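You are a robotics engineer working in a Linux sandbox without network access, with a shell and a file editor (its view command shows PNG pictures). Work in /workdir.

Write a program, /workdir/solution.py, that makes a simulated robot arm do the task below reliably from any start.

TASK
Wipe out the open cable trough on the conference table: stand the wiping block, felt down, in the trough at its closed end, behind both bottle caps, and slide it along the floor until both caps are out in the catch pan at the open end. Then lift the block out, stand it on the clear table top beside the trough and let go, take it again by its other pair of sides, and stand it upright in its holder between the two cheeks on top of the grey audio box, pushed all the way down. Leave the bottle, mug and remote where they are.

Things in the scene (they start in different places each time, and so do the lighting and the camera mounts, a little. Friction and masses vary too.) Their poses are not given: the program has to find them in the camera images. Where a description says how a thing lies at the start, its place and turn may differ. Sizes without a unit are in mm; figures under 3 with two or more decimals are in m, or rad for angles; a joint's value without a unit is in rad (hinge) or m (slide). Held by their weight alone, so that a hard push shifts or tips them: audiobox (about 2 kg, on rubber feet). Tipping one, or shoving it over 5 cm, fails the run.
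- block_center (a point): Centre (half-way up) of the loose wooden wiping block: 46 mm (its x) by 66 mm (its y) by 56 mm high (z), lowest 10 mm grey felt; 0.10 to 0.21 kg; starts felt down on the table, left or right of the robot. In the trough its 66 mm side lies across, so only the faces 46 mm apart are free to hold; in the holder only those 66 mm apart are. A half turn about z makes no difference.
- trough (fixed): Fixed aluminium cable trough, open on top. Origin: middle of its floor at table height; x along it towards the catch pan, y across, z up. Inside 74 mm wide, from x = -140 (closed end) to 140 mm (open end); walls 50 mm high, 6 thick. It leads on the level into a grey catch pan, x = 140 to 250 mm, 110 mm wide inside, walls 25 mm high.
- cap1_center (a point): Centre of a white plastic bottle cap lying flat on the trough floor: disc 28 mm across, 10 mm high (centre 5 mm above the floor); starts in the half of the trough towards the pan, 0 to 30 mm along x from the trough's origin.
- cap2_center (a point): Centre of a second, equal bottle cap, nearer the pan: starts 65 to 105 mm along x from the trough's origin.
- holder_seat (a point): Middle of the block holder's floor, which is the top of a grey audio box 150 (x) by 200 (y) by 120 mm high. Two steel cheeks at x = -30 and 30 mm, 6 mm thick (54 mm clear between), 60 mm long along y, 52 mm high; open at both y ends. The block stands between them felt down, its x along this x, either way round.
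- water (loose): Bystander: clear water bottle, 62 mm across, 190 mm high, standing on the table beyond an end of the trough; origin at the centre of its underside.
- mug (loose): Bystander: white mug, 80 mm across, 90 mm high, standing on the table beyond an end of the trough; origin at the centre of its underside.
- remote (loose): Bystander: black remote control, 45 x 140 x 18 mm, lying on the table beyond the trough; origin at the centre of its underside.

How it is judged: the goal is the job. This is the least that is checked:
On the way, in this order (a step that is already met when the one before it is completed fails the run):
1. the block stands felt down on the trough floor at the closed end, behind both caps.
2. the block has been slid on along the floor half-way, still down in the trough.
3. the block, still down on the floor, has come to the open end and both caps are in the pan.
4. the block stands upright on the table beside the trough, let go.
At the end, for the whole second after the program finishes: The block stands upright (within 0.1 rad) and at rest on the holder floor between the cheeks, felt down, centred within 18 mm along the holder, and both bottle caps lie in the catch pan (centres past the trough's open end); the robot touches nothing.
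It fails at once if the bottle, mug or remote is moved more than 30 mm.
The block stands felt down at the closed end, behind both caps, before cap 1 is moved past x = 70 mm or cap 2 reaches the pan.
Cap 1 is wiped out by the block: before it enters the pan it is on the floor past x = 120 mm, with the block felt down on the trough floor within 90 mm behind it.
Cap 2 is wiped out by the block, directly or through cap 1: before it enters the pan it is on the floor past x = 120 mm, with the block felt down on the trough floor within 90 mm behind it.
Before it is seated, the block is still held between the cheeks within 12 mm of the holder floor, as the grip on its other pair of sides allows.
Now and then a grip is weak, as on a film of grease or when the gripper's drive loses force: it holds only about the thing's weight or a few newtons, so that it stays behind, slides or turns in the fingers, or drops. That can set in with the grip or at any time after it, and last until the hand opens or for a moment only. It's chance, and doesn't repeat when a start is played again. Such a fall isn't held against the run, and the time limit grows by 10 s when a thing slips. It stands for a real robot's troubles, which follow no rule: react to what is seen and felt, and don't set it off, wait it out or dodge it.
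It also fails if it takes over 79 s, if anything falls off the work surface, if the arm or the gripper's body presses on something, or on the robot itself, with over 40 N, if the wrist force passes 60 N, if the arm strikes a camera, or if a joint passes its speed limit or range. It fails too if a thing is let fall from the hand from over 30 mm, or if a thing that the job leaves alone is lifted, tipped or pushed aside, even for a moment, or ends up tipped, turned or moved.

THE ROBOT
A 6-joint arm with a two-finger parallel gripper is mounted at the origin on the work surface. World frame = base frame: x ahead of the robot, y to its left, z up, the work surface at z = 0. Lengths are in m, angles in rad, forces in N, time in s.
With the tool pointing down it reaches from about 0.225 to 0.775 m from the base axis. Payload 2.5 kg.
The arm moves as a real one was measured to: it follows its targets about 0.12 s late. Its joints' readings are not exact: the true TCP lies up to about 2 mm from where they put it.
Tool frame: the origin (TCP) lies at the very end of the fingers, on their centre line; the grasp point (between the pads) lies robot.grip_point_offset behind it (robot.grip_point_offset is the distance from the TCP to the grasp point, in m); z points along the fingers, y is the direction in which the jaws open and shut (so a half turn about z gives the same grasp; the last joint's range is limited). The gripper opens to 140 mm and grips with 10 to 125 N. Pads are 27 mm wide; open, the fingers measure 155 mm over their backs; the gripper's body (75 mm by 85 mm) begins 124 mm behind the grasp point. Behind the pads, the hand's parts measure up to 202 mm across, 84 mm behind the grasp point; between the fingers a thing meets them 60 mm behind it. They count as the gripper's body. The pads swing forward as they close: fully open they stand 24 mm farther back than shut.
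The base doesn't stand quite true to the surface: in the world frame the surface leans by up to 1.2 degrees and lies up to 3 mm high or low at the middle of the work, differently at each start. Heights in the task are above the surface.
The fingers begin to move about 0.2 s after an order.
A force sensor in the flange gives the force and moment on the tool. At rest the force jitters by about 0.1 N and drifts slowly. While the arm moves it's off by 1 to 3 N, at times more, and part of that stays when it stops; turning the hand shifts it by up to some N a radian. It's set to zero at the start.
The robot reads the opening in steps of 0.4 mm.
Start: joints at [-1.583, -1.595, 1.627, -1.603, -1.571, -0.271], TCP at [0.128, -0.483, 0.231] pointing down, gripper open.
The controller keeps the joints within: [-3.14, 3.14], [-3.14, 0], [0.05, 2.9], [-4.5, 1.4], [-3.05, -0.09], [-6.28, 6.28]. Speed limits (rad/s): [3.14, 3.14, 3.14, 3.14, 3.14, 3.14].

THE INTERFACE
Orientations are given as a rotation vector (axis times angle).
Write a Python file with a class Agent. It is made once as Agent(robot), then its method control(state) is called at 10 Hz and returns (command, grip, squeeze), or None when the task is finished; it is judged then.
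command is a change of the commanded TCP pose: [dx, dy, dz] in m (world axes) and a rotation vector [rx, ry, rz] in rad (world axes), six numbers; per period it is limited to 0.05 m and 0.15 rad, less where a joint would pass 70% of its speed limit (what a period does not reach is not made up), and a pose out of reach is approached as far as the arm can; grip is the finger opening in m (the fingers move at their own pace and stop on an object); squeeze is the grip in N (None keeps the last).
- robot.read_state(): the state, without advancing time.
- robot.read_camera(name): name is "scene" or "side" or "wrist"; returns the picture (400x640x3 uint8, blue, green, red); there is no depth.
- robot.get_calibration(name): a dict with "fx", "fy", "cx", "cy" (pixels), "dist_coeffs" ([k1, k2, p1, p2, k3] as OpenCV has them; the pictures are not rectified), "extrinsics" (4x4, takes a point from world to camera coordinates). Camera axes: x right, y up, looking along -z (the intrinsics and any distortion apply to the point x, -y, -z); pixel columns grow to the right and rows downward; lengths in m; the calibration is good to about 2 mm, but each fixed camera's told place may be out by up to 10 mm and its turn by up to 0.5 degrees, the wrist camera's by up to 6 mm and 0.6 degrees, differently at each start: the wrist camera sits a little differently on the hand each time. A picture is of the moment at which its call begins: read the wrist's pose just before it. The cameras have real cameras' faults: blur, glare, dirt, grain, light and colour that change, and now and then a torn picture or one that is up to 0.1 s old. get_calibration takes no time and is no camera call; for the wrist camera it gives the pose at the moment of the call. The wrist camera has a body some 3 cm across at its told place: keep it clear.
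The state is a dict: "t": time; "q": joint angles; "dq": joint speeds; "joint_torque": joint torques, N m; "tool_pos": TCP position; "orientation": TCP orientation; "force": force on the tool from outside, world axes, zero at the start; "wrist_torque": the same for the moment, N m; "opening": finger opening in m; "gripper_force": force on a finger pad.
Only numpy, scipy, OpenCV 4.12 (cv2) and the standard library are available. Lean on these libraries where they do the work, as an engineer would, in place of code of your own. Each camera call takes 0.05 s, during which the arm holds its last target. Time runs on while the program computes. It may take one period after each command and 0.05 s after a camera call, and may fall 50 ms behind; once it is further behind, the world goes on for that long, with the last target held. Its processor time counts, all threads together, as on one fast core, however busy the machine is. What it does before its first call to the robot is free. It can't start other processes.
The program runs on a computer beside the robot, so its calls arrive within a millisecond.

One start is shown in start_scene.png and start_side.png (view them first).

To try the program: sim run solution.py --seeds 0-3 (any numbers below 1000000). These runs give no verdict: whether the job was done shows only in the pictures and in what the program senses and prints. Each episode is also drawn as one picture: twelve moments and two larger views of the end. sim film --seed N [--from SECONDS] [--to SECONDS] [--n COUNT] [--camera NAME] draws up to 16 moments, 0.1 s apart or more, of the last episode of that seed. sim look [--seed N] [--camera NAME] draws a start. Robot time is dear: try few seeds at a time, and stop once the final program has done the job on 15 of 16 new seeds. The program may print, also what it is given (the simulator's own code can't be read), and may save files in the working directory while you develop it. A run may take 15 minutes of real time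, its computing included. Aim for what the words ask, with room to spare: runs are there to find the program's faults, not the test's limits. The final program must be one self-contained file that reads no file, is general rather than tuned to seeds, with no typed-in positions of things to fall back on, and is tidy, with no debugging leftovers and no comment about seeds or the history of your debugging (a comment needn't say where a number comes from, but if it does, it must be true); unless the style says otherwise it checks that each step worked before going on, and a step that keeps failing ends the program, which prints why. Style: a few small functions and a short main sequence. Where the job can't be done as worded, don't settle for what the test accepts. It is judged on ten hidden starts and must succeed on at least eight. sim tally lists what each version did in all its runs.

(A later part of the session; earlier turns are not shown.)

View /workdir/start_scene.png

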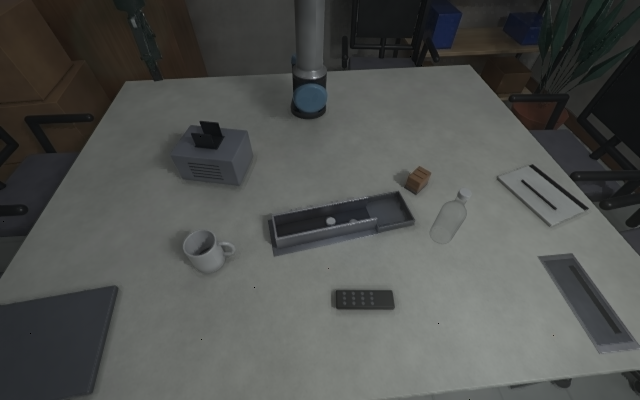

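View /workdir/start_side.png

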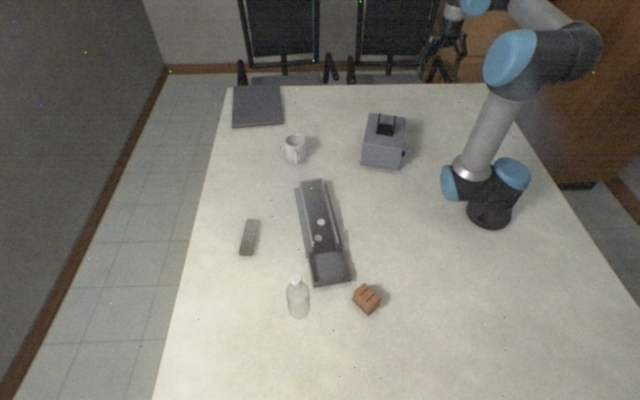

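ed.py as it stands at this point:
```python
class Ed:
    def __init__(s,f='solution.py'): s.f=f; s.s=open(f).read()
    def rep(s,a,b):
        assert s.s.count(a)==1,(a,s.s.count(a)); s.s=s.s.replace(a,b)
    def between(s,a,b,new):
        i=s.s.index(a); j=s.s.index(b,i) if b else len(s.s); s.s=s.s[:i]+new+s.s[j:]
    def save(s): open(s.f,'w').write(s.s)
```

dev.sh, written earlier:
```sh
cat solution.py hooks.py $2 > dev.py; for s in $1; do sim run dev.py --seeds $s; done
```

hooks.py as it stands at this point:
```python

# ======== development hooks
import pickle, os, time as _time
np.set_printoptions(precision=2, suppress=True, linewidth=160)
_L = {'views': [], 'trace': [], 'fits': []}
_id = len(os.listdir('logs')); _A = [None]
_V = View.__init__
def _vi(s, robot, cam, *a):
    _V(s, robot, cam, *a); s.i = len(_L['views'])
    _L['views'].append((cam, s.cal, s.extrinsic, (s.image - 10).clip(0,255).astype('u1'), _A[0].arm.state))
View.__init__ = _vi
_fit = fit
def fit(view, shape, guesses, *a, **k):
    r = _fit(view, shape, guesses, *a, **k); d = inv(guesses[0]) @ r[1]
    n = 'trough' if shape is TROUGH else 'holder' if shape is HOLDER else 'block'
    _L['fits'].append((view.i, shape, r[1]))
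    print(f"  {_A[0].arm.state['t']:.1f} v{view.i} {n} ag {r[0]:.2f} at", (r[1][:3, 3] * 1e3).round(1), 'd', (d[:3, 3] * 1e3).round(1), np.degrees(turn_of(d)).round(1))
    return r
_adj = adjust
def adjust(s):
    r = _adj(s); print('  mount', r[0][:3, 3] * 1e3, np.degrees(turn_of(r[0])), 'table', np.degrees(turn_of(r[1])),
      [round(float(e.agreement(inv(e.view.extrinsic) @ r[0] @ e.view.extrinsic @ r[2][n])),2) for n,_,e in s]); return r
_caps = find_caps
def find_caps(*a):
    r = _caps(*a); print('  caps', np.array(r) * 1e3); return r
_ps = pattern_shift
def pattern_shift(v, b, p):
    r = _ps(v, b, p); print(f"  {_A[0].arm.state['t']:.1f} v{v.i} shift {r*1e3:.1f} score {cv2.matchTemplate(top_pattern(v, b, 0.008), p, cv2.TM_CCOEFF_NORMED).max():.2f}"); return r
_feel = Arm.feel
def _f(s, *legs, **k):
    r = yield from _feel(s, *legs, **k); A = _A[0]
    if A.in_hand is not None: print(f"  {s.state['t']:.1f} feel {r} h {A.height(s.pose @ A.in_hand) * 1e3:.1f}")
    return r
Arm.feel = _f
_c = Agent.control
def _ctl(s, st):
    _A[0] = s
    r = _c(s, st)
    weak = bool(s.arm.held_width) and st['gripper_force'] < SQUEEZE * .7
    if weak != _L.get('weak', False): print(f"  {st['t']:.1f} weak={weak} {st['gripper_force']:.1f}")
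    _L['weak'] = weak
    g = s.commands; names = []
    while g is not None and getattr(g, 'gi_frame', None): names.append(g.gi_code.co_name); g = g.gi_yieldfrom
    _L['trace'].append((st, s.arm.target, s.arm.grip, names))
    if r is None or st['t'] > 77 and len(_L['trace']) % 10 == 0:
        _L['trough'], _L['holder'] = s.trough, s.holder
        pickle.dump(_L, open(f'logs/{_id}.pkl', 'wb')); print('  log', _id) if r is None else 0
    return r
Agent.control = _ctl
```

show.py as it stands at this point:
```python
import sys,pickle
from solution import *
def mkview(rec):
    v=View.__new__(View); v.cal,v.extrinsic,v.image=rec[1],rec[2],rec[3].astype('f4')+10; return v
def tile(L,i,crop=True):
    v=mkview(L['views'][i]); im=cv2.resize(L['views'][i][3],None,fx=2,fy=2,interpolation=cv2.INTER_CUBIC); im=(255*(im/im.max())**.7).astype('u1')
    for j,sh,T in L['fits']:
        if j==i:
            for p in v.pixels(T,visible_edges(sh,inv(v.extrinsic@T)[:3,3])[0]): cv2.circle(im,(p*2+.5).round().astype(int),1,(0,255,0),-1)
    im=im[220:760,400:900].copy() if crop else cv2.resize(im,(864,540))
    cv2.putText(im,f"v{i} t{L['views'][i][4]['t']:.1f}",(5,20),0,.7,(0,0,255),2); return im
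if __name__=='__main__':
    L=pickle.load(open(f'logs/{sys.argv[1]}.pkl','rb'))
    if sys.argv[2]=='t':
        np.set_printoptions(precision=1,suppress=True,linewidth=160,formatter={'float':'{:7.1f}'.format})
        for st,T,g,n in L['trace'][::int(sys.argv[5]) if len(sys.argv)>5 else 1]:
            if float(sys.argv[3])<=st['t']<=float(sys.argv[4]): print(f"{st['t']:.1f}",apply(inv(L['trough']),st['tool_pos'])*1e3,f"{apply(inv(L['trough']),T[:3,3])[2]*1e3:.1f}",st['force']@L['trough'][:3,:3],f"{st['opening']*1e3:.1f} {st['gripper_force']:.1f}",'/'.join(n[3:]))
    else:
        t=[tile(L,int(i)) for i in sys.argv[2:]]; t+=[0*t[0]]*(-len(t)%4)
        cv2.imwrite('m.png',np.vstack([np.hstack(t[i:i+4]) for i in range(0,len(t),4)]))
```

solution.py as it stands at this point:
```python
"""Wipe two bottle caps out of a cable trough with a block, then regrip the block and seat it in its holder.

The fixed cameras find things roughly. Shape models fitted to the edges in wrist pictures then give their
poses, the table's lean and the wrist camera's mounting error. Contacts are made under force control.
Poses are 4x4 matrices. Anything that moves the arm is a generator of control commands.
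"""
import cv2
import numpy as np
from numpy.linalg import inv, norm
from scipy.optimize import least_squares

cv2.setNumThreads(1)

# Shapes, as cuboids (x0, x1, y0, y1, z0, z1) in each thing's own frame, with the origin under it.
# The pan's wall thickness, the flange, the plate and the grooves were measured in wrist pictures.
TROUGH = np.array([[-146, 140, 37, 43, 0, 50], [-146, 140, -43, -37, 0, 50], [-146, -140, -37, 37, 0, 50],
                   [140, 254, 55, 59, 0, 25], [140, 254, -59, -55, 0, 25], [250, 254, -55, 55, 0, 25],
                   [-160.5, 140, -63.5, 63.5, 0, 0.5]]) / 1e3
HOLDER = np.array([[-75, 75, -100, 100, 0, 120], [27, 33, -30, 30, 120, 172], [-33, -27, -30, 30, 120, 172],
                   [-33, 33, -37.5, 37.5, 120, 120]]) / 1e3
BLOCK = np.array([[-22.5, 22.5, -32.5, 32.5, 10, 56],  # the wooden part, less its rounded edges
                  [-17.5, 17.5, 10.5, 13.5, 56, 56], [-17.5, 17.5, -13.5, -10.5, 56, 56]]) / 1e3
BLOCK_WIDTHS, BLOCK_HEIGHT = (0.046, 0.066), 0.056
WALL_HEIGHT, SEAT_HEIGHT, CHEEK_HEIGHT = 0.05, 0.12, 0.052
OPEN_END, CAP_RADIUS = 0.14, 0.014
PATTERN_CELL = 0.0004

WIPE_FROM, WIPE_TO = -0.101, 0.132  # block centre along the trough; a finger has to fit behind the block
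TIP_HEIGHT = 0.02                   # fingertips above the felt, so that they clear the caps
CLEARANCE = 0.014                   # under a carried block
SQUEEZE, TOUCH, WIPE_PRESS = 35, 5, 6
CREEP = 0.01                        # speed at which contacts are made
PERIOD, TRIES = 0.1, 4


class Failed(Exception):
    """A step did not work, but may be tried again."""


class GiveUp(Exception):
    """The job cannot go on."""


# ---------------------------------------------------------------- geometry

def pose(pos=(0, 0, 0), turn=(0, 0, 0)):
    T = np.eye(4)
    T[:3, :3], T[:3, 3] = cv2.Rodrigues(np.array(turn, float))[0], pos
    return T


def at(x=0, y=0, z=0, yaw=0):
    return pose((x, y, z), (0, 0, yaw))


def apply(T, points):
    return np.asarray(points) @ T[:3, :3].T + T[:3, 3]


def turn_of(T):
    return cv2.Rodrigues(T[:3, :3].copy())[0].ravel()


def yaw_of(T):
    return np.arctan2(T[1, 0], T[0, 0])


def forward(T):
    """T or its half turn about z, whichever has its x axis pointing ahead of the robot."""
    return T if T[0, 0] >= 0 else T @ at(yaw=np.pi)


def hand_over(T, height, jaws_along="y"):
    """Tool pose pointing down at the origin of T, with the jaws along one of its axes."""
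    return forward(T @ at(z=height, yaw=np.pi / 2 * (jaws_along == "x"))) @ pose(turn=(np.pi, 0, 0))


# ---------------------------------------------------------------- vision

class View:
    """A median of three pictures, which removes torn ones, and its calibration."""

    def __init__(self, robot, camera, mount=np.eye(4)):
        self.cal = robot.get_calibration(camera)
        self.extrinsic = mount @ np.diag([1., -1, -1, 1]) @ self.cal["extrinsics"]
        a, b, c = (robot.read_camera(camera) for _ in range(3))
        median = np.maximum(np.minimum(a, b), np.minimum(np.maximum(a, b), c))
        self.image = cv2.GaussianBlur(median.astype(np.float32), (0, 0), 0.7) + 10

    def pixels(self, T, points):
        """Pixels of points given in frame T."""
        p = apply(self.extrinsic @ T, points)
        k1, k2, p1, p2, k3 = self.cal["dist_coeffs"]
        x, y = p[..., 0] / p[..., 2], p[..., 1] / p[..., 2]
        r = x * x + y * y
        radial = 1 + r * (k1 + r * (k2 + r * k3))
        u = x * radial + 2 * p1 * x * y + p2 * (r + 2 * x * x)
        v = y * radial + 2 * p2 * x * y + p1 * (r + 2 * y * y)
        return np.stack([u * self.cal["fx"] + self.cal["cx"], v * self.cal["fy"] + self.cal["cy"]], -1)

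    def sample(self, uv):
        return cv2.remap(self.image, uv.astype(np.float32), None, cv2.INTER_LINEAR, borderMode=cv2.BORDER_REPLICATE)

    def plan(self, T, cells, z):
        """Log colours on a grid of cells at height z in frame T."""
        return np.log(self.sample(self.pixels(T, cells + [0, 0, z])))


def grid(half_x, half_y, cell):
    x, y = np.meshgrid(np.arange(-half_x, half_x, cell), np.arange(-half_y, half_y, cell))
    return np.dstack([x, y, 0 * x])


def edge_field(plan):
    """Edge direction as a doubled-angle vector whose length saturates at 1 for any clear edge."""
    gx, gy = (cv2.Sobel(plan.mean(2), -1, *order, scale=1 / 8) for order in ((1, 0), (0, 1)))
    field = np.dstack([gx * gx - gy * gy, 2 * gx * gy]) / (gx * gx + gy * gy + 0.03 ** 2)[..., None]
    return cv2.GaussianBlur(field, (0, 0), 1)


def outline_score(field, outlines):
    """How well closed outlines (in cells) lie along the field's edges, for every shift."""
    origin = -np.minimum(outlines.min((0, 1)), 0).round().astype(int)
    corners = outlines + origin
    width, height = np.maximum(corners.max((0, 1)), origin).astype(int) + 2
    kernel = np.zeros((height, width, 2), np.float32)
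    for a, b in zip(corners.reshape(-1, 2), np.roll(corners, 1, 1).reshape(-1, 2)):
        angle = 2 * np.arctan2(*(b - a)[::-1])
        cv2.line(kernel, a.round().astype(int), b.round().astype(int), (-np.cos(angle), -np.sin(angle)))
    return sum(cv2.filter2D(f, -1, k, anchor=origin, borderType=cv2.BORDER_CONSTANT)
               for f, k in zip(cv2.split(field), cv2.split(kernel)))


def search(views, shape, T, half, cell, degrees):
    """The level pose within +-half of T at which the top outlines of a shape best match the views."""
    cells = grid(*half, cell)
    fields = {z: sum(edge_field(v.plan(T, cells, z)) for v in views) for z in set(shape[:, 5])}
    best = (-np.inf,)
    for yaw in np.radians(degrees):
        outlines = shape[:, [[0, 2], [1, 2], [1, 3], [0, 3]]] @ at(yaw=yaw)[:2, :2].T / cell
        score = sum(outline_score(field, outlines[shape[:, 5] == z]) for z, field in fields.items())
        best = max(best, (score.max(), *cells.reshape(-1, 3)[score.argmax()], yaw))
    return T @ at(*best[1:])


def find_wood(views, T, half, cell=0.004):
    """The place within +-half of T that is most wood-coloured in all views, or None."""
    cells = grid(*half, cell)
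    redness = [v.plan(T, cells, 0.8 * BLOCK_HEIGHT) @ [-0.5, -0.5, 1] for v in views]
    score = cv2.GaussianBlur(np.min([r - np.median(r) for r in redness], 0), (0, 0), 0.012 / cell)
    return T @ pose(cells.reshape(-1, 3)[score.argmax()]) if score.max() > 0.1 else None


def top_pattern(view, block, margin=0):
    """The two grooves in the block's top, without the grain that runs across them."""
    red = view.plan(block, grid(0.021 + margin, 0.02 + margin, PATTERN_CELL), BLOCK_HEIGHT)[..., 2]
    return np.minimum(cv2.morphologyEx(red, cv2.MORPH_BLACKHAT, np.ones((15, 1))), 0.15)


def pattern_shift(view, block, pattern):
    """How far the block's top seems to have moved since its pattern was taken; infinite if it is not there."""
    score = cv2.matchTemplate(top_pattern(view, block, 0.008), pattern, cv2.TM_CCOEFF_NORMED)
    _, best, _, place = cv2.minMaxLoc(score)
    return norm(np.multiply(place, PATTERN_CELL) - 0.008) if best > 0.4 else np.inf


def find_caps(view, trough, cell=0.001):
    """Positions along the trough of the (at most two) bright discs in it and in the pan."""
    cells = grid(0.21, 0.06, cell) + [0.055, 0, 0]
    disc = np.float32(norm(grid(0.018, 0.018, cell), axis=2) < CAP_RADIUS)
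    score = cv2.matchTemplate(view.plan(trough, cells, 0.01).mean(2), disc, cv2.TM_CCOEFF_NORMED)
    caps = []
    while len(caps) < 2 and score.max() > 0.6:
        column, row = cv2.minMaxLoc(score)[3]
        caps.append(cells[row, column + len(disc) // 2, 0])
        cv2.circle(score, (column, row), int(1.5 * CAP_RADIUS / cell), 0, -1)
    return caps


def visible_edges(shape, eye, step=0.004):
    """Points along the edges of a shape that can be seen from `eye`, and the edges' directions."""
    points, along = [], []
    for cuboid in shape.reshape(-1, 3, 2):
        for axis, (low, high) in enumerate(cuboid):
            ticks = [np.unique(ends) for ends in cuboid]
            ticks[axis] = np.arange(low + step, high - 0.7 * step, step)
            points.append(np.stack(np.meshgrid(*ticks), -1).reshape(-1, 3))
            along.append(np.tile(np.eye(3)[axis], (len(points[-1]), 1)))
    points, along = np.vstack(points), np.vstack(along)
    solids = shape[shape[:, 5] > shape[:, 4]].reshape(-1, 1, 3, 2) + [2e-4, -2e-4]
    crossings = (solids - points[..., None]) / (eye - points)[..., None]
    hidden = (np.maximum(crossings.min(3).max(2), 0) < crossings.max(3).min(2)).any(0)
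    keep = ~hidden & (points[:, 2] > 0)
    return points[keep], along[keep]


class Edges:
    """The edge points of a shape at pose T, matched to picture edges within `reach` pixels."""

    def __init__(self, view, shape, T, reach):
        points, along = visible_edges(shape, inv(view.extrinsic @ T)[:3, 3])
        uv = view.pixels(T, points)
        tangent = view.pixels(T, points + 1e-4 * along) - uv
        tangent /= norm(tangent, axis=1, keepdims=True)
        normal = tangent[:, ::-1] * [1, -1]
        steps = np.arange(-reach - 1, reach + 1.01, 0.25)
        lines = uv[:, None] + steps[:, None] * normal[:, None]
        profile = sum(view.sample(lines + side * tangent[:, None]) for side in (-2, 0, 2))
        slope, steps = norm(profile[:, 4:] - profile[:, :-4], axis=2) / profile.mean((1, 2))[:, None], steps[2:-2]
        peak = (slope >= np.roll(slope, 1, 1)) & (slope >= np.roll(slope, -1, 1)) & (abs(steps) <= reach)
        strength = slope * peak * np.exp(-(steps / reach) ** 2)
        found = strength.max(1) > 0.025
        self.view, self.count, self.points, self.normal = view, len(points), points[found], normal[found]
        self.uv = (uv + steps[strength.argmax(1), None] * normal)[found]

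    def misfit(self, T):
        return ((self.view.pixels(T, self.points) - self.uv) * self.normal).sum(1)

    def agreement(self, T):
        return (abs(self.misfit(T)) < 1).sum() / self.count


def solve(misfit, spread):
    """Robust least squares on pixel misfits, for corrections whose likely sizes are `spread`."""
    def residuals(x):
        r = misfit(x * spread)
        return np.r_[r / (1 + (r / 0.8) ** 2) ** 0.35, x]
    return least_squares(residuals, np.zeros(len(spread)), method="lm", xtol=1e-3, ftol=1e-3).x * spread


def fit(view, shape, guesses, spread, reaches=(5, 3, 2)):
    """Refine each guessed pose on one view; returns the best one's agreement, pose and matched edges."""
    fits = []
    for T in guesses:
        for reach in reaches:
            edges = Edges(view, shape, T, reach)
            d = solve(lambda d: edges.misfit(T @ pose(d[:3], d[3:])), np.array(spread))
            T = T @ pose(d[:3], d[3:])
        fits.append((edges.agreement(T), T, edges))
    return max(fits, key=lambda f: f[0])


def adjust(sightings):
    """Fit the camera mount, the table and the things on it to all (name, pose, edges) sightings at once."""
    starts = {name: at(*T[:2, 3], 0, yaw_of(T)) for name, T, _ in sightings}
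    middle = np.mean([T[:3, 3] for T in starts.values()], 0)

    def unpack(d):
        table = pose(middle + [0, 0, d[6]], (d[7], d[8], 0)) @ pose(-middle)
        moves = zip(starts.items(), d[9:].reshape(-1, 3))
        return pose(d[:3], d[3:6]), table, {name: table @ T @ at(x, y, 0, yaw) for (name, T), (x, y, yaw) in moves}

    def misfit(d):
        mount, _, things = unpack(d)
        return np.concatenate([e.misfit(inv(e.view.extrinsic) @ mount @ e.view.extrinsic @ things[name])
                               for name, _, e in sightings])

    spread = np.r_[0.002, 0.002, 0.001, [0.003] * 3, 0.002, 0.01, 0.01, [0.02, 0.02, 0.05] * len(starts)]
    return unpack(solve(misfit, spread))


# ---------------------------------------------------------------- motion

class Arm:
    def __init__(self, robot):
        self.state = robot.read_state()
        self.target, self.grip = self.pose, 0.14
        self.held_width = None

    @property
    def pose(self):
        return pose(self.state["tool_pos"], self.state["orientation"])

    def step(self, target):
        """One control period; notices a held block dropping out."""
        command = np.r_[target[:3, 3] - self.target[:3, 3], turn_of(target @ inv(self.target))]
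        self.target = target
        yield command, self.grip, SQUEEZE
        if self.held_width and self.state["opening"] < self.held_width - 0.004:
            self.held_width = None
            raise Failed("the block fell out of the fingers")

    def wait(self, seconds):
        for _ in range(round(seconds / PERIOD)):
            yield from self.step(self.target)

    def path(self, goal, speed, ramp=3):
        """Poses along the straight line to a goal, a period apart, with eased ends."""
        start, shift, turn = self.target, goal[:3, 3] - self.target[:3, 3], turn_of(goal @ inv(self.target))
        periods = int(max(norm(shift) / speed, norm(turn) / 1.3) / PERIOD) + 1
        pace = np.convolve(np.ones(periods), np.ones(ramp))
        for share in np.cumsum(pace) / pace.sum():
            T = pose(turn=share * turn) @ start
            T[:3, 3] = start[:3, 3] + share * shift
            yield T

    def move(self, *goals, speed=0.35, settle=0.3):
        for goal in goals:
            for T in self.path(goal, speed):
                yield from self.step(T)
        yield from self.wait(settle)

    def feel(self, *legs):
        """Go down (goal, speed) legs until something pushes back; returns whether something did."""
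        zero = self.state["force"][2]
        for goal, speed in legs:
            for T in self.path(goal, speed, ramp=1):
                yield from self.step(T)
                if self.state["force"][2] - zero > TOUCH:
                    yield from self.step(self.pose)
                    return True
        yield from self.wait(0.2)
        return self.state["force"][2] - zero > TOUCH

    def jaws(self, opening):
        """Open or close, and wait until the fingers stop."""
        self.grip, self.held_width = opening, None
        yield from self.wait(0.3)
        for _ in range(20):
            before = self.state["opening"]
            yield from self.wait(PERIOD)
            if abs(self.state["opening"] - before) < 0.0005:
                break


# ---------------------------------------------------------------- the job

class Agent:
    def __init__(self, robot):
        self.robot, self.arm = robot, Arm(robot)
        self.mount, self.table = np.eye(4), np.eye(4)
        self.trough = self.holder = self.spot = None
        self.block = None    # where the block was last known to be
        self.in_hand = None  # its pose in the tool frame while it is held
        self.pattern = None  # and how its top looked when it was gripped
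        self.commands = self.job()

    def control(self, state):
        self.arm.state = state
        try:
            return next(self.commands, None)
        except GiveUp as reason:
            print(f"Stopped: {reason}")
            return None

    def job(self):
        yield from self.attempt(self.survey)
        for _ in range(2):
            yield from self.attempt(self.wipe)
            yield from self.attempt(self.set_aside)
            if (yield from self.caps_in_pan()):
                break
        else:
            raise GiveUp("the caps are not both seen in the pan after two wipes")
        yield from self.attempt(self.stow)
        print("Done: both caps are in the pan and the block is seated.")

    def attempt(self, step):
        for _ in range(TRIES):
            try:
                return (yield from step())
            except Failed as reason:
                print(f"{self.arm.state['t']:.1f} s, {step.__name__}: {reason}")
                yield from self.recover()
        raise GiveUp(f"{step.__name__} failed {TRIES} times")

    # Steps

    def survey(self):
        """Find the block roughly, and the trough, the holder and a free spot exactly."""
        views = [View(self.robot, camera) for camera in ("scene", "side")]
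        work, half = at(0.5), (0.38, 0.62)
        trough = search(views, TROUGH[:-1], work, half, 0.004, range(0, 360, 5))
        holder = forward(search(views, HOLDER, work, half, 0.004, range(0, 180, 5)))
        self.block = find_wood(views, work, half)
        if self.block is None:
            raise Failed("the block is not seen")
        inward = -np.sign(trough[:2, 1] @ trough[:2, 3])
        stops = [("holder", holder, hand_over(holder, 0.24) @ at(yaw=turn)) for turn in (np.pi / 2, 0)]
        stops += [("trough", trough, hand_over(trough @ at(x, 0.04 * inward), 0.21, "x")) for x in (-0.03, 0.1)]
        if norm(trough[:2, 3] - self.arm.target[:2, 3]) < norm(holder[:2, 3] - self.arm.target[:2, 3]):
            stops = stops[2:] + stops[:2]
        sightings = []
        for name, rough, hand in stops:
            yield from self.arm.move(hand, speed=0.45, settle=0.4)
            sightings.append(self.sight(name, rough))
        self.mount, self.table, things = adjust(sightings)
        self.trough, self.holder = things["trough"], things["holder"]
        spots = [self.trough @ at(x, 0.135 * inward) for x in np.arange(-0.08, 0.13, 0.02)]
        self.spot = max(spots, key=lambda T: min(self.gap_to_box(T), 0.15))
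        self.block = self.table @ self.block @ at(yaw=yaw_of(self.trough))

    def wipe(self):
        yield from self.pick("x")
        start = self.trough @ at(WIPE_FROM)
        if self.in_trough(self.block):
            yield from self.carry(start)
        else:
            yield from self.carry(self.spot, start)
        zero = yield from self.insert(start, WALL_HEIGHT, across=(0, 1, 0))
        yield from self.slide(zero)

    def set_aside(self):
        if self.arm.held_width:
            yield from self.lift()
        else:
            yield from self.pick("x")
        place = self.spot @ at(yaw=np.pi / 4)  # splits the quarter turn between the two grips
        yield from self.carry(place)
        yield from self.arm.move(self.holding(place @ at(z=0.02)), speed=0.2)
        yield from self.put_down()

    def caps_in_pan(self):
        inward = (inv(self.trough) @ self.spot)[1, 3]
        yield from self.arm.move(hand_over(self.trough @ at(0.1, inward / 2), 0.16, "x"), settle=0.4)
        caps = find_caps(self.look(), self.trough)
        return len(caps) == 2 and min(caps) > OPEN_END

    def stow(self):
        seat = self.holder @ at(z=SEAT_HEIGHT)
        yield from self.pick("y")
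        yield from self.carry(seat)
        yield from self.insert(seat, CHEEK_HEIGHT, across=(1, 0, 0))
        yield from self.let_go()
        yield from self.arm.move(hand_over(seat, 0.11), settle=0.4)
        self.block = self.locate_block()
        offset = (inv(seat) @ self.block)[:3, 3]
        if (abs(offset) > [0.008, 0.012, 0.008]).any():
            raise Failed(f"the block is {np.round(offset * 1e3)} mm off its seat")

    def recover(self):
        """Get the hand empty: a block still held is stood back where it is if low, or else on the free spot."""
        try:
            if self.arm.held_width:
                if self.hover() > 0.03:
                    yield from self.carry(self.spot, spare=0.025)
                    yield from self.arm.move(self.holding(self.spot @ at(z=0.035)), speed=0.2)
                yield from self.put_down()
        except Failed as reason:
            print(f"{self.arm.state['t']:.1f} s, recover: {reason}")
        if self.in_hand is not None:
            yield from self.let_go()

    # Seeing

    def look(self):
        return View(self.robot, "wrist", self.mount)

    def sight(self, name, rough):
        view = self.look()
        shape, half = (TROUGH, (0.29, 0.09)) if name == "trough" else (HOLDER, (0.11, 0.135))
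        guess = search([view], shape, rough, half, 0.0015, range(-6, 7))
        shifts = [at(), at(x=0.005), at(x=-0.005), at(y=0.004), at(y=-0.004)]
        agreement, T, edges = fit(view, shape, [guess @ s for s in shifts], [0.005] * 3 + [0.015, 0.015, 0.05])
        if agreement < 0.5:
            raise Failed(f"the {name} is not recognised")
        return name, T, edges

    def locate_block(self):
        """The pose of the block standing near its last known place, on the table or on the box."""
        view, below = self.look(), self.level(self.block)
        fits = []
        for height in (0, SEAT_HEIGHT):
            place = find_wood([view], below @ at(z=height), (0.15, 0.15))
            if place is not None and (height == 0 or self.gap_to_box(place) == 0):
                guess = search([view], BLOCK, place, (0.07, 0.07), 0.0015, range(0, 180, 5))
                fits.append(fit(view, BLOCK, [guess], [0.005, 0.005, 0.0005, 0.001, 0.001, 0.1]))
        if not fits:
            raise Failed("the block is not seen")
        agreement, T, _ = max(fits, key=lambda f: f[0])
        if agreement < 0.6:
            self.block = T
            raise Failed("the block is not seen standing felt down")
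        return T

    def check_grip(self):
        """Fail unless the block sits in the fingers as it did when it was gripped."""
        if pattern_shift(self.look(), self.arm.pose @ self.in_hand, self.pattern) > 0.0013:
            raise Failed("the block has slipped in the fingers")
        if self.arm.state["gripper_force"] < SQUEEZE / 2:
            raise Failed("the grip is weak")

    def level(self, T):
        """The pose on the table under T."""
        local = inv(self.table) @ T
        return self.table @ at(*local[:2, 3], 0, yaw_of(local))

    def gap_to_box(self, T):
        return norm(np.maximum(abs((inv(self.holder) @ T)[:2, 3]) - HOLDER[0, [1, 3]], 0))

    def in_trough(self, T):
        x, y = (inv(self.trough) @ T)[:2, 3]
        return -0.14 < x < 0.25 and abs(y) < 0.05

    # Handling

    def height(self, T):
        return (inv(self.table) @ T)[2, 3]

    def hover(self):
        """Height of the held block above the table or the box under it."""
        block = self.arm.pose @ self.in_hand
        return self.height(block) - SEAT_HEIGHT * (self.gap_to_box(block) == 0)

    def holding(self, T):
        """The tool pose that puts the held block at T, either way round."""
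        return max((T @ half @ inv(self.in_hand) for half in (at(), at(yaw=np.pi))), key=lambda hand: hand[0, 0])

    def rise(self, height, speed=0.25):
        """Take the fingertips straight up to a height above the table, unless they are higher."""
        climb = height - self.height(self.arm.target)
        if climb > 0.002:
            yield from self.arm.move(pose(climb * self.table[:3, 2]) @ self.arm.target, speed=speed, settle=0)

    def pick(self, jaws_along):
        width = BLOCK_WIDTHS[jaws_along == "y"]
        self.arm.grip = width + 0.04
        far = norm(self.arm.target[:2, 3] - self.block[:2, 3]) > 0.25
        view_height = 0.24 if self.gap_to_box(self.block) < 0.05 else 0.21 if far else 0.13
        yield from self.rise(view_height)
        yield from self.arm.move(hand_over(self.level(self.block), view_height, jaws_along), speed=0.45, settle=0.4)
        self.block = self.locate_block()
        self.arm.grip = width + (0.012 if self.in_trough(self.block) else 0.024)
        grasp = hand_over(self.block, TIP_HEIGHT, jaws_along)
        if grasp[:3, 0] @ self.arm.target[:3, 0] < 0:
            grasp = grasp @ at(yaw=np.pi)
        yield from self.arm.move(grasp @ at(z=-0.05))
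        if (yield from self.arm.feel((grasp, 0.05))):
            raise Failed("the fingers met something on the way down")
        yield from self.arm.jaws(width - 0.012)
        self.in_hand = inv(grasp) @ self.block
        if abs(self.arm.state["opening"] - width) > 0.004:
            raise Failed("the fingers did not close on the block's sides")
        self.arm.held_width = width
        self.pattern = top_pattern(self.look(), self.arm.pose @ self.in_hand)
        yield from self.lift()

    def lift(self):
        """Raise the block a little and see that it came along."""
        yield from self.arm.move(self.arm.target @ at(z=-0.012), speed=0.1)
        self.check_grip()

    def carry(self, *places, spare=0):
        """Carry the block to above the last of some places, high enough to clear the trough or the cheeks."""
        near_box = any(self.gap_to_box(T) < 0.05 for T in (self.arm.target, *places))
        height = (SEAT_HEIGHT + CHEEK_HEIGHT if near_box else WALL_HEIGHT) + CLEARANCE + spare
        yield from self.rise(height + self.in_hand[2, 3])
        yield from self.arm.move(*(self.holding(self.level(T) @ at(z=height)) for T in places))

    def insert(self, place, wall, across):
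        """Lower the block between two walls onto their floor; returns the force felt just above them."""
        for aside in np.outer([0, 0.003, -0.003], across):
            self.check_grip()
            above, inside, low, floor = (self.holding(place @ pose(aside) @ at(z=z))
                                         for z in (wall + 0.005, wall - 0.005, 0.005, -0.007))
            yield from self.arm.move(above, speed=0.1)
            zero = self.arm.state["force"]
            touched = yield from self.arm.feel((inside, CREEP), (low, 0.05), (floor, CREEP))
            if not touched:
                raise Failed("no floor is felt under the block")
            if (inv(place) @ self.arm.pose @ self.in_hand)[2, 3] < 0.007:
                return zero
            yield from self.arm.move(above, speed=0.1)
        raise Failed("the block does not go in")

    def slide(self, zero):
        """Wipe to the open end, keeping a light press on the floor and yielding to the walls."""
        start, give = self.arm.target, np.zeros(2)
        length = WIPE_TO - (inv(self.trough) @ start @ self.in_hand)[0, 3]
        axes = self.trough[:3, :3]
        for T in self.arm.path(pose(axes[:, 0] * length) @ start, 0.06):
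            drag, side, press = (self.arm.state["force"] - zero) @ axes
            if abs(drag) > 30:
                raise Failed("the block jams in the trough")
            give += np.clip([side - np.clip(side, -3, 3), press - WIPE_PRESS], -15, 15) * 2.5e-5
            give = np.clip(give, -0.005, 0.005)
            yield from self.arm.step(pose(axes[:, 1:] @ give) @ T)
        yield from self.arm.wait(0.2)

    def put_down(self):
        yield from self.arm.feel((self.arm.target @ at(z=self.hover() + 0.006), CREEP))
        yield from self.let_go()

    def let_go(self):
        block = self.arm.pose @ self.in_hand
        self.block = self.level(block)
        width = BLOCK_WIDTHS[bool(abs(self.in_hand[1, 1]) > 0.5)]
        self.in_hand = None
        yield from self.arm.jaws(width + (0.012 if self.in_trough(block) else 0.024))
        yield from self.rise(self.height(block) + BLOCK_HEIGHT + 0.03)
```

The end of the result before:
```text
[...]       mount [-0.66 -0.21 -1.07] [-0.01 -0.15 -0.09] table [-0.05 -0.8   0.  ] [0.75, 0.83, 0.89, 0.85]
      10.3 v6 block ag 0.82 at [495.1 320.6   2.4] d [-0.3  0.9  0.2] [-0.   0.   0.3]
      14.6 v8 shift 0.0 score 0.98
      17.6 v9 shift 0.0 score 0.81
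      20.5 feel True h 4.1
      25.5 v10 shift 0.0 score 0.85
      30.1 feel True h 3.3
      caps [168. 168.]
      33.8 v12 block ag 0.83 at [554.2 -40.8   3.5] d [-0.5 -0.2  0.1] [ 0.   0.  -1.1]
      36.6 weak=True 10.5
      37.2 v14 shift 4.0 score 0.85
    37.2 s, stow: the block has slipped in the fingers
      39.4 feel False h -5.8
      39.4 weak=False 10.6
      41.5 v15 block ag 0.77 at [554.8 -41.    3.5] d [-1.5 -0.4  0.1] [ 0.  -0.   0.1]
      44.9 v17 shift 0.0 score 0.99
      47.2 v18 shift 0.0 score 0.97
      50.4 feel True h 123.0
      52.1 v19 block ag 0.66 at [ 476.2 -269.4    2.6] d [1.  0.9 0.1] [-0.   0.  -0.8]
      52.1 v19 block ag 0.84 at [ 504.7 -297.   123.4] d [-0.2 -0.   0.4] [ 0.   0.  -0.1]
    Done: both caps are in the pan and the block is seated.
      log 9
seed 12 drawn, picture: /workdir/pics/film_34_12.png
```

```bash
cd /workdir; sim film --seed 8 --from 21 --to 47.6 --n 16 --camera wrist
```

```text
picture: /workdir/pics/part_0_8.png
```

View /workdir/pics/part_0_8.png

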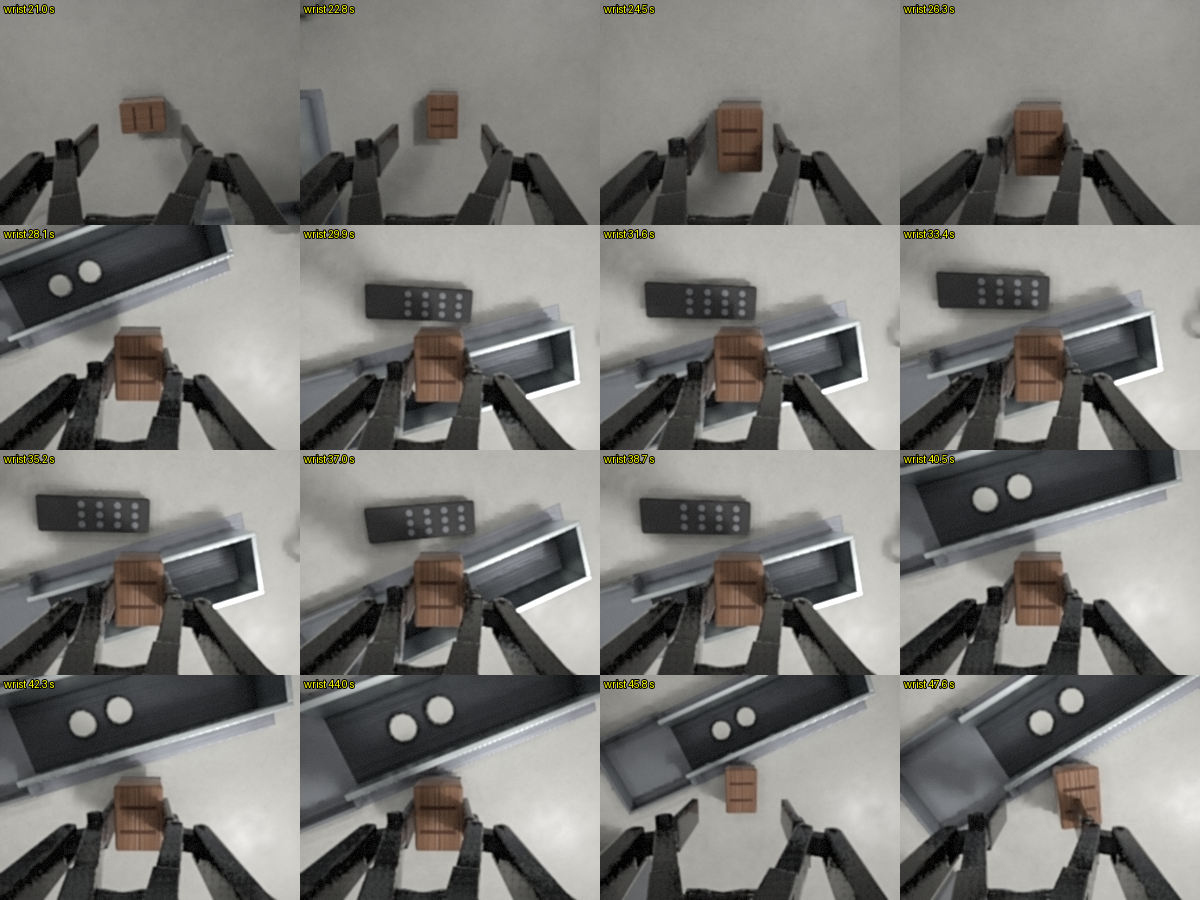

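```bash
cd /workdir; python3 - <<'E'
from ed import Ed
e=Ed()
e.between("def top_pattern","def find_caps",'''def find_grooves(view, block, margin, cell=0.0004):
    """How well the block's two grooves are seen within +-margin of where they should be, and their offset."""
    red = view.plan(block, grid(0.021 + margin, 0.02 + margin, cell), BLOCK_HEIGHT)[..., 2]
    dark = cv2.morphologyEx(red, cv2.MORPH_BLACKHAT, np.ones((15, 1)))  # one way only, to drop the grain
    x, y, _ = cv2.split(abs(grid(0.021, 0.02, cell)))
    grooves = np.float32((x < BLOCK[1, 1]) & (y > BLOCK[1, 2]) & (y < BLOCK[1, 3]))
    _, score, _, place = cv2.minMaxLoc(cv2.matchTemplate(np.minimum(dark, 0.15), grooves, cv2.TM_CCOEFF_NORMED))
    return score, np.multiply(place, cell) - margin


''')
e.rep("PATTERN_CELL = 0.0004\n","")
e.rep("self.pattern = None  # and how its top looked when it was gripped","self.grooves = None  # and where its grooves were seen when it was gripped")
e.rep('''        if pattern_shift(self.look(), self.arm.pose @ self.in_hand, self.pattern) > 0.0013:''','''        score, offset = find_grooves(self.look(), self.arm.pose @ self.in_hand, 0.008)
        if score < 0.4 or norm(offset - self.grooves) > 0.0015:''')
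e.rep("self.pattern = top_pattern(self.look(), self.arm.pose @ self.in_hand)","_, self.grooves = find_grooves(self.look(), self.arm.pose @ self.in_hand, 0.008)")
e.between("        fits = []\n        for height","    def check_grip",'''        found = []
        for height in (0, SEAT_HEIGHT):
            place = find_wood([view], below @ at(z=height), (0.15, 0.15))
            if place is not None and (height == 0 or self.gap_to_box(place) == 0):
                guess = search([view], BLOCK, place, (0.07, 0.07), 0.0015, range(0, 180, 5))
                _, T, _ = fit(view, BLOCK, [guess], [0.005, 0.005, 0.0005, 0.001, 0.001, 0.1])
                found.append((find_grooves(view, T, 0.0012)[0], T))
        if not found:
            raise Failed("the block is not seen")
        score, self.block = max(found, key=lambda f: f[0])
        if score < 0.55:
            raise Failed("the block is not seen standing felt down")

''')
e.rep('"""The pose of the block standing near its last known place, on the table or on the box."""','"""Find the block standing near its last known place, on the table or on the box."""')
e.s=e.s.replace("self.block = self.locate_block()","self.locate_block()")
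e.between("    def path(self","    def feel",'''    def nearest(self, hand):
        """A tool pose or its half turn, whichever is less of a turn and keeps the camera ahead."""
        return hand if hand[:3, 0] @ (self.target[:3, 0] + [1, 0, 0]) >= 0 else hand @ at(yaw=np.pi)

    def path(self, goal, speed, ramp=3):
        """Poses on the straight line to a goal, a period apart, with eased ends. The wrist never winds up."""
        start = self.target
        shift, yaw = goal[:3, 3] - start[:3, 3], yaw_of(goal) - yaw_of(start)
        tilt = turn_of(goal @ inv(at(yaw=yaw) @ start))
        periods = int(max(norm(shift) / speed, (abs(yaw) + norm(tilt)) / 1.3) / PERIOD) + 1
        pace = np.convolve(np.ones(periods), np.ones(ramp))
        for share in np.cumsum(pace) / pace.sum():
            T = pose(turn=share * tilt) @ at(yaw=share * yaw) @ start
            T[:3, 3] = start[:3, 3] + share * shift
            yield T

    def move(self, *goals, speed=0.35, settle=0.3):
        for goal in goals:
            for T in self.path(goal, speed):
                yield from self.step(T)
        yield from self.wait(settle)
        miss = inv(self.target) @ self.pose
        if settle and (norm(miss[:3, 3]) > 0.005 or norm(turn_of(miss)) > 0.03):
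            self.target = self.pose
            raise Failed("the arm did not reach its goal")

''')
e.rep('''        yield from self.arm.move(hand_over(self.level(self.block), view_height, jaws_along), speed=0.45, settle=0.4)
''','''        above = self.arm.nearest(hand_over(self.level(self.block), view_height, jaws_along))
        yield from self.arm.move(above, speed=0.45, settle=0.4)
''')
e.rep('''        grasp = hand_over(self.block, TIP_HEIGHT, jaws_along)
        if grasp[:3, 0] @ self.arm.target[:3, 0] < 0:
            grasp = grasp @ at(yaw=np.pi)
''','''        grasp = self.arm.nearest(hand_over(self.block, TIP_HEIGHT, jaws_along))
''')
e.save()
h=Ed('hooks.py')
h.between("_ps = pattern","_feel = Arm","""_fg = find_grooves
def find_grooves(v, b, m):
    r = _fg(v, b, m); print(f"  {_A[0].arm.state['t']:.1f} v{v.i} grooves {r[0]:.2f}", r[1]*1e3); return r
""")
h.between("    if r is None or st","    return r\nAgent","""    _L['trough'], _L['holder'] = s.trough, s.holder
    pickle.dump(_L, _F); _F.flush()
    for k in ('trace', 'fits'): _L[k] = []
    _L['views'] = [None] * len(_L['views'])
""")
h.rep("_V = View","_F = open(f'logs/{_id}.pkl', 'wb'); print('  log', _id)\n_V = View")
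h.save()
s=Ed('show.py')
s.rep("def tile(","""def load(n):
    f=open(f'logs/{n}.pkl','rb'); L=pickle.load(f)
    try:
        while 1:
            M=pickle.load(f); L['trace']+=M['trace']; L['fits']+=M['fits']; L['views']+=[v for v in M['views'] if v]; L['trough'],L['holder']=M['trough'],M['holder']
    except EOFError: return L
def tile(""")
s.rep("L=pickle.load(open(f'logs/{sys.argv[1]}.pkl','rb'))","L=load(sys.argv[1])")
s.save()
E
cat > t5.py <<'E'
from show import *
for l in range(1,10):
    L=load(l); print(l,[(i,round(T[2,3]*1e3),round(find_grooves(mkview(L['views'][i]),T,.0012)[0],2)) for i,sh,T in L['fits'] if len(sh)==3])
E
python3 t5.py; sh dev.sh "8 15 7 10" | grep -v -e "holder ag" -e "trough ag" -e "^1 run" -e printed:
```

```text
1 [(6, 8, 0.79), (12, 2, 0.79), (16, -2, -0.13), (16, 118, 0.78)]
2 [(6, 6, 0.79), (9, 5, 0.78), (13, 1, 0.79), (19, 1, 0.78), (23, 1, 0.79)]
3 [(6, 6, 0.83), (12, -3, 0.83), (16, -3, 0.79), (20, -9, 0.08), (20, 111, 0.79)]
4 [(6, -3, 0.82), (12, -3, 0.81), (16, -3, 0.82), (20, -3, 0.82)]
5 [(6, 6, 0.78), (12, 1, 0.78), (16, 0, -0.03), (16, 120, 0.75), (17, 0, -0.06), (17, 120, 0.75), (21, 0, 0.26), (21, 120, 0.76)]
6 [(6, -3, 0.82), (12, -3, 0.81), (16, -4, 0.4), (16, 117, 0.79)]
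7 [(6, 1, 0.79), (12, 0, 0.8), (16, -3, -0.06), (16, 117, 0.77)]
8 [(6, 8, 0.79), (12, 6, 0.78), (16, 3, 0.15), (16, 123, 0.77)]
9 [(6, 2, 0.79), (12, 3, 0.78), (15, 3, 0.76), (19, 3, -0.09), (19, 123, 0.78)]
seed 8: ran (49.42 s, 2.27 s of it while the program computed)
  peaks (forces smoothed over 0.04 s; joint_speed as a share of its limit): {'wrist_N': 14.96, 'joint_speed': 0.52}
      log 10
      mount [-0.63  2.12  0.16] [-0.12 -0.06  0.09] table [-0.41  0.08  0.  ] [0.91, 0.93, 0.86, 0.78]
      11.7 v6 block ag 0.92 at [ 455.2 -188.1    2.2] d [ 0.9 -0.5 -0.2] [ 0.  -0.  -2.1]
      11.7 v6 grooves 0.81 [ 0.4 -0.4]
      15.4 v7 grooves 0.78 [-1.2 -0.4]
      16.2 v8 grooves 0.78 [-1.2 -0.4]
      19.3 v9 grooves 0.76 [-1.2  0. ]
      22.8 feel True h -0.6
      27.8 v10 grooves 0.77 [-1.2  0.4]
      32.8 feel True h -0.2
      caps [169. 169.]
      36.5 v12 block ag 0.82 at [ 582.9 -138.4    1.7] d [-0.5 -0.5 -0.1] [ 0.  -0.   0.4]
      36.5 v12 grooves 0.81 [-0.8  0.4]
      39.2 v13 grooves 0.78 [-1.2  1.2]
      40.0 v14 grooves 0.78 [-1.2  1.2]
      43.0 v15 grooves 0.79 [-1.2  1.2]
      46.1 feel True h 123.3
      47.9 v16 block ag 0.42 at [484.2 349.1  -1.6] d [-0.   0.1 -0. ] [ 0.   0.  -0.3]
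      47.9 v16 grooves 0.45 [-0.4 -1.2]
      47.9 v16 block ag 0.91 at [506.6 313.2 119.2] d [ 0.7 -0.7  0.6] [-0.  -0.  -0.6]
      47.9 v16 grooves 0.78 [0.  0.4]
    Done: both caps are in the pan and the block is seated.
seed 8 drawn, picture: /workdir/pics/film_35_8.png
seed 15: ran (19.42 s, 2.22 s of it while the program computed)
  peaks (forces smoothed over 0.04 s; joint_speed as a share of its limit): {'wrist_N': 2.27, 'joint_speed': 0.55}
      log 11
      mount [-3.28  0.41 -0.44] [-0.33 -0.46 -0.26] table [ 0.65 -0.4  -0.  ] [0.84, 0.83, 0.78, 0.84]
      11.9 v6 block ag 0.31 at [ 184.9 -415.8   -7.1] d [2. 0. 0.] [ 0.   0.  -5.2]
      11.9 v6 grooves 0.10 [ 1.2 -1.2]
    11.9 s, wipe: the block is not seen standing felt down
      13.8 v7 block ag 0.26 at [ 197.9 -571.4   -8.7] d [-0.2  1.2  0. ] [-0.   0.   0.8]
      13.8 v7 grooves -0.07 [ 1.2 -1.2]
    13.8 s, wipe: the block is not seen standing felt down
      15.9 v8 block ag 0.41 at [ 182.1 -403.4   -6.9] d [ 1.3 -0.3  0.1] [ 0.  -0.   0.4]
      15.9 v8 grooves -0.04 [1.2 1.2]
    15.9 s, wipe: the block is not seen standing felt down
      18.0 v9 block ag 0.20 at [ 187.5 -571.1   -9.1] d [ 0.5  0.1 -0.2] [ 0.  0. -1.]
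      18.0 v9 grooves -0.10 [-0.8 -1.2]
    18.0 s, wipe: the block is not seen standing felt down
    Stopped: wipe failed 4 times
seed 15 drawn, picture: /workdir/pics/film_36_15.png
seed 7: ran (47.94 s, 2.29 s of it while the program computed)
  peaks (forces smoothed over 0.04 s; joint_speed as a share of its limit): {'wrist_N': 11.99, 'joint_speed': 0.52}
      log 12
      mount [-0.34  1.42 -0.76] [-0.23 -0.15 -0.53] table [ 0.69 -0.43  0.  ] [0.82, 0.86, 0.83, 0.87]
      12.1 v6 block ag 0.85 at [ 349.4 -314.6   -4.6] d [-0.9 -1.1  0.1] [0.  0.  1.7]
      12.1 v6 grooves 0.80 [ 0.8 -0.4]
      15.1 v7 grooves 0.75 [-0.4 -0.8]
      16.0 v8 grooves 0.75 [-0.4 -0.8]
      18.8 v9 grooves 0.76 [-0.8 -0.4]
      22.0 feel True h 2.4
      27.0 v10 grooves 0.77 [-0.8 -0.4]
      31.6 feel True h 2.1
      caps [170. 170.]
      35.4 v12 block ag 0.84 at [522.7  14.5   1.2] d [-0.6  0.3  0.6] [-0.  -0.  -0.5]
      35.4 v12 grooves 0.79 [-0.8  0. ]
      38.0 v13 grooves 0.77 [-0.4  0.8]
      38.9 v14 grooves 0.77 [-0.4  0.8]
      41.5 v15 grooves 0.76 [-0.8  0.8]
      44.7 feel True h 122.3
      46.4 v16 block ag 0.24 at [415.7 389.8   4.4] d [-1.1 -0.9  0. ] [ 0.   0.  -3.5]
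      46.4 v16 grooves -0.01 [-1.2  1.2]
      46.4 v16 block ag 0.80 at [400.4 363.7 124.2] d [0.1 0.3 0.3] [ 0.   0.  -0.1]
      46.4 v16 grooves 0.76 [-0.4  0. ]
    Done: both caps are in the pan and the block is seated.
seed 7 drawn, picture: /workdir/pics/film_37_7.png
seed 10: ran (47.11 s, 2.26 s of it while the program computed)
  peaks (forces smoothed over 0.04 s; joint_speed as a share of its limit): {'wrist_N': 13.5, 'joint_speed': 0.53}
      log 13
      mount [-2.92  3.51  0.48] [-0.14 -0.3  -0.47] table [0.48 0.1  0.  ] [0.9, 0.86, 0.81, 0.86]
      11.1 v6 block ag 0.82 at [ 434.2 -180.4   -3.3] d [ 0.6 -0.1  0. ] [ 0.  -0.  -1.6]
      11.1 v6 grooves 0.78 [0.8 0. ]
      14.0 v7 grooves 0.76 [-0.4 -2. ]
      14.8 v8 grooves 0.75 [-0.4 -2. ]
      17.0 v9 grooves 0.73 [-0.4 -1.6]
      20.6 feel True h -2.0
      25.6 v10 grooves 0.75 [-0.4 -1.6]
      30.7 feel True h -0.7
      caps [169. 170.]
      34.4 v12 block ag 0.84 at [ 521.5 -107.7   -3. ] d [-0.4  0.  -0.1] [-0.  -0.  -0.1]
      34.4 v12 grooves 0.76 [0.  0.4]
      37.1 v13 grooves 0.74 [-0.4  0.4]
      37.9 v14 grooves 0.74 [-0.4  0.4]
      40.6 v15 grooves 0.76 [-0.8  0.4]
      43.8 feel True h 121.7
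      45.5 v16 block ag 0.49 at [363.5 193.   -0.1] d [ 1.2 -1.4  0. ] [-0.  -0.  -0.9]
      45.5 v16 grooves 0.06 [-1.2  1.2]
      45.5 v16 block ag 0.68 at [376.3 224.5 120.3] d [-0.7 -1.3  0.2] [-0.   0.  -0.4]
      45.5 v16 grooves 0.75 [0.4 0.4]
    Done: both caps are in the pan and the block is seated.
seed 10 drawn, picture: /workdir/pics/film_38_10.png
```

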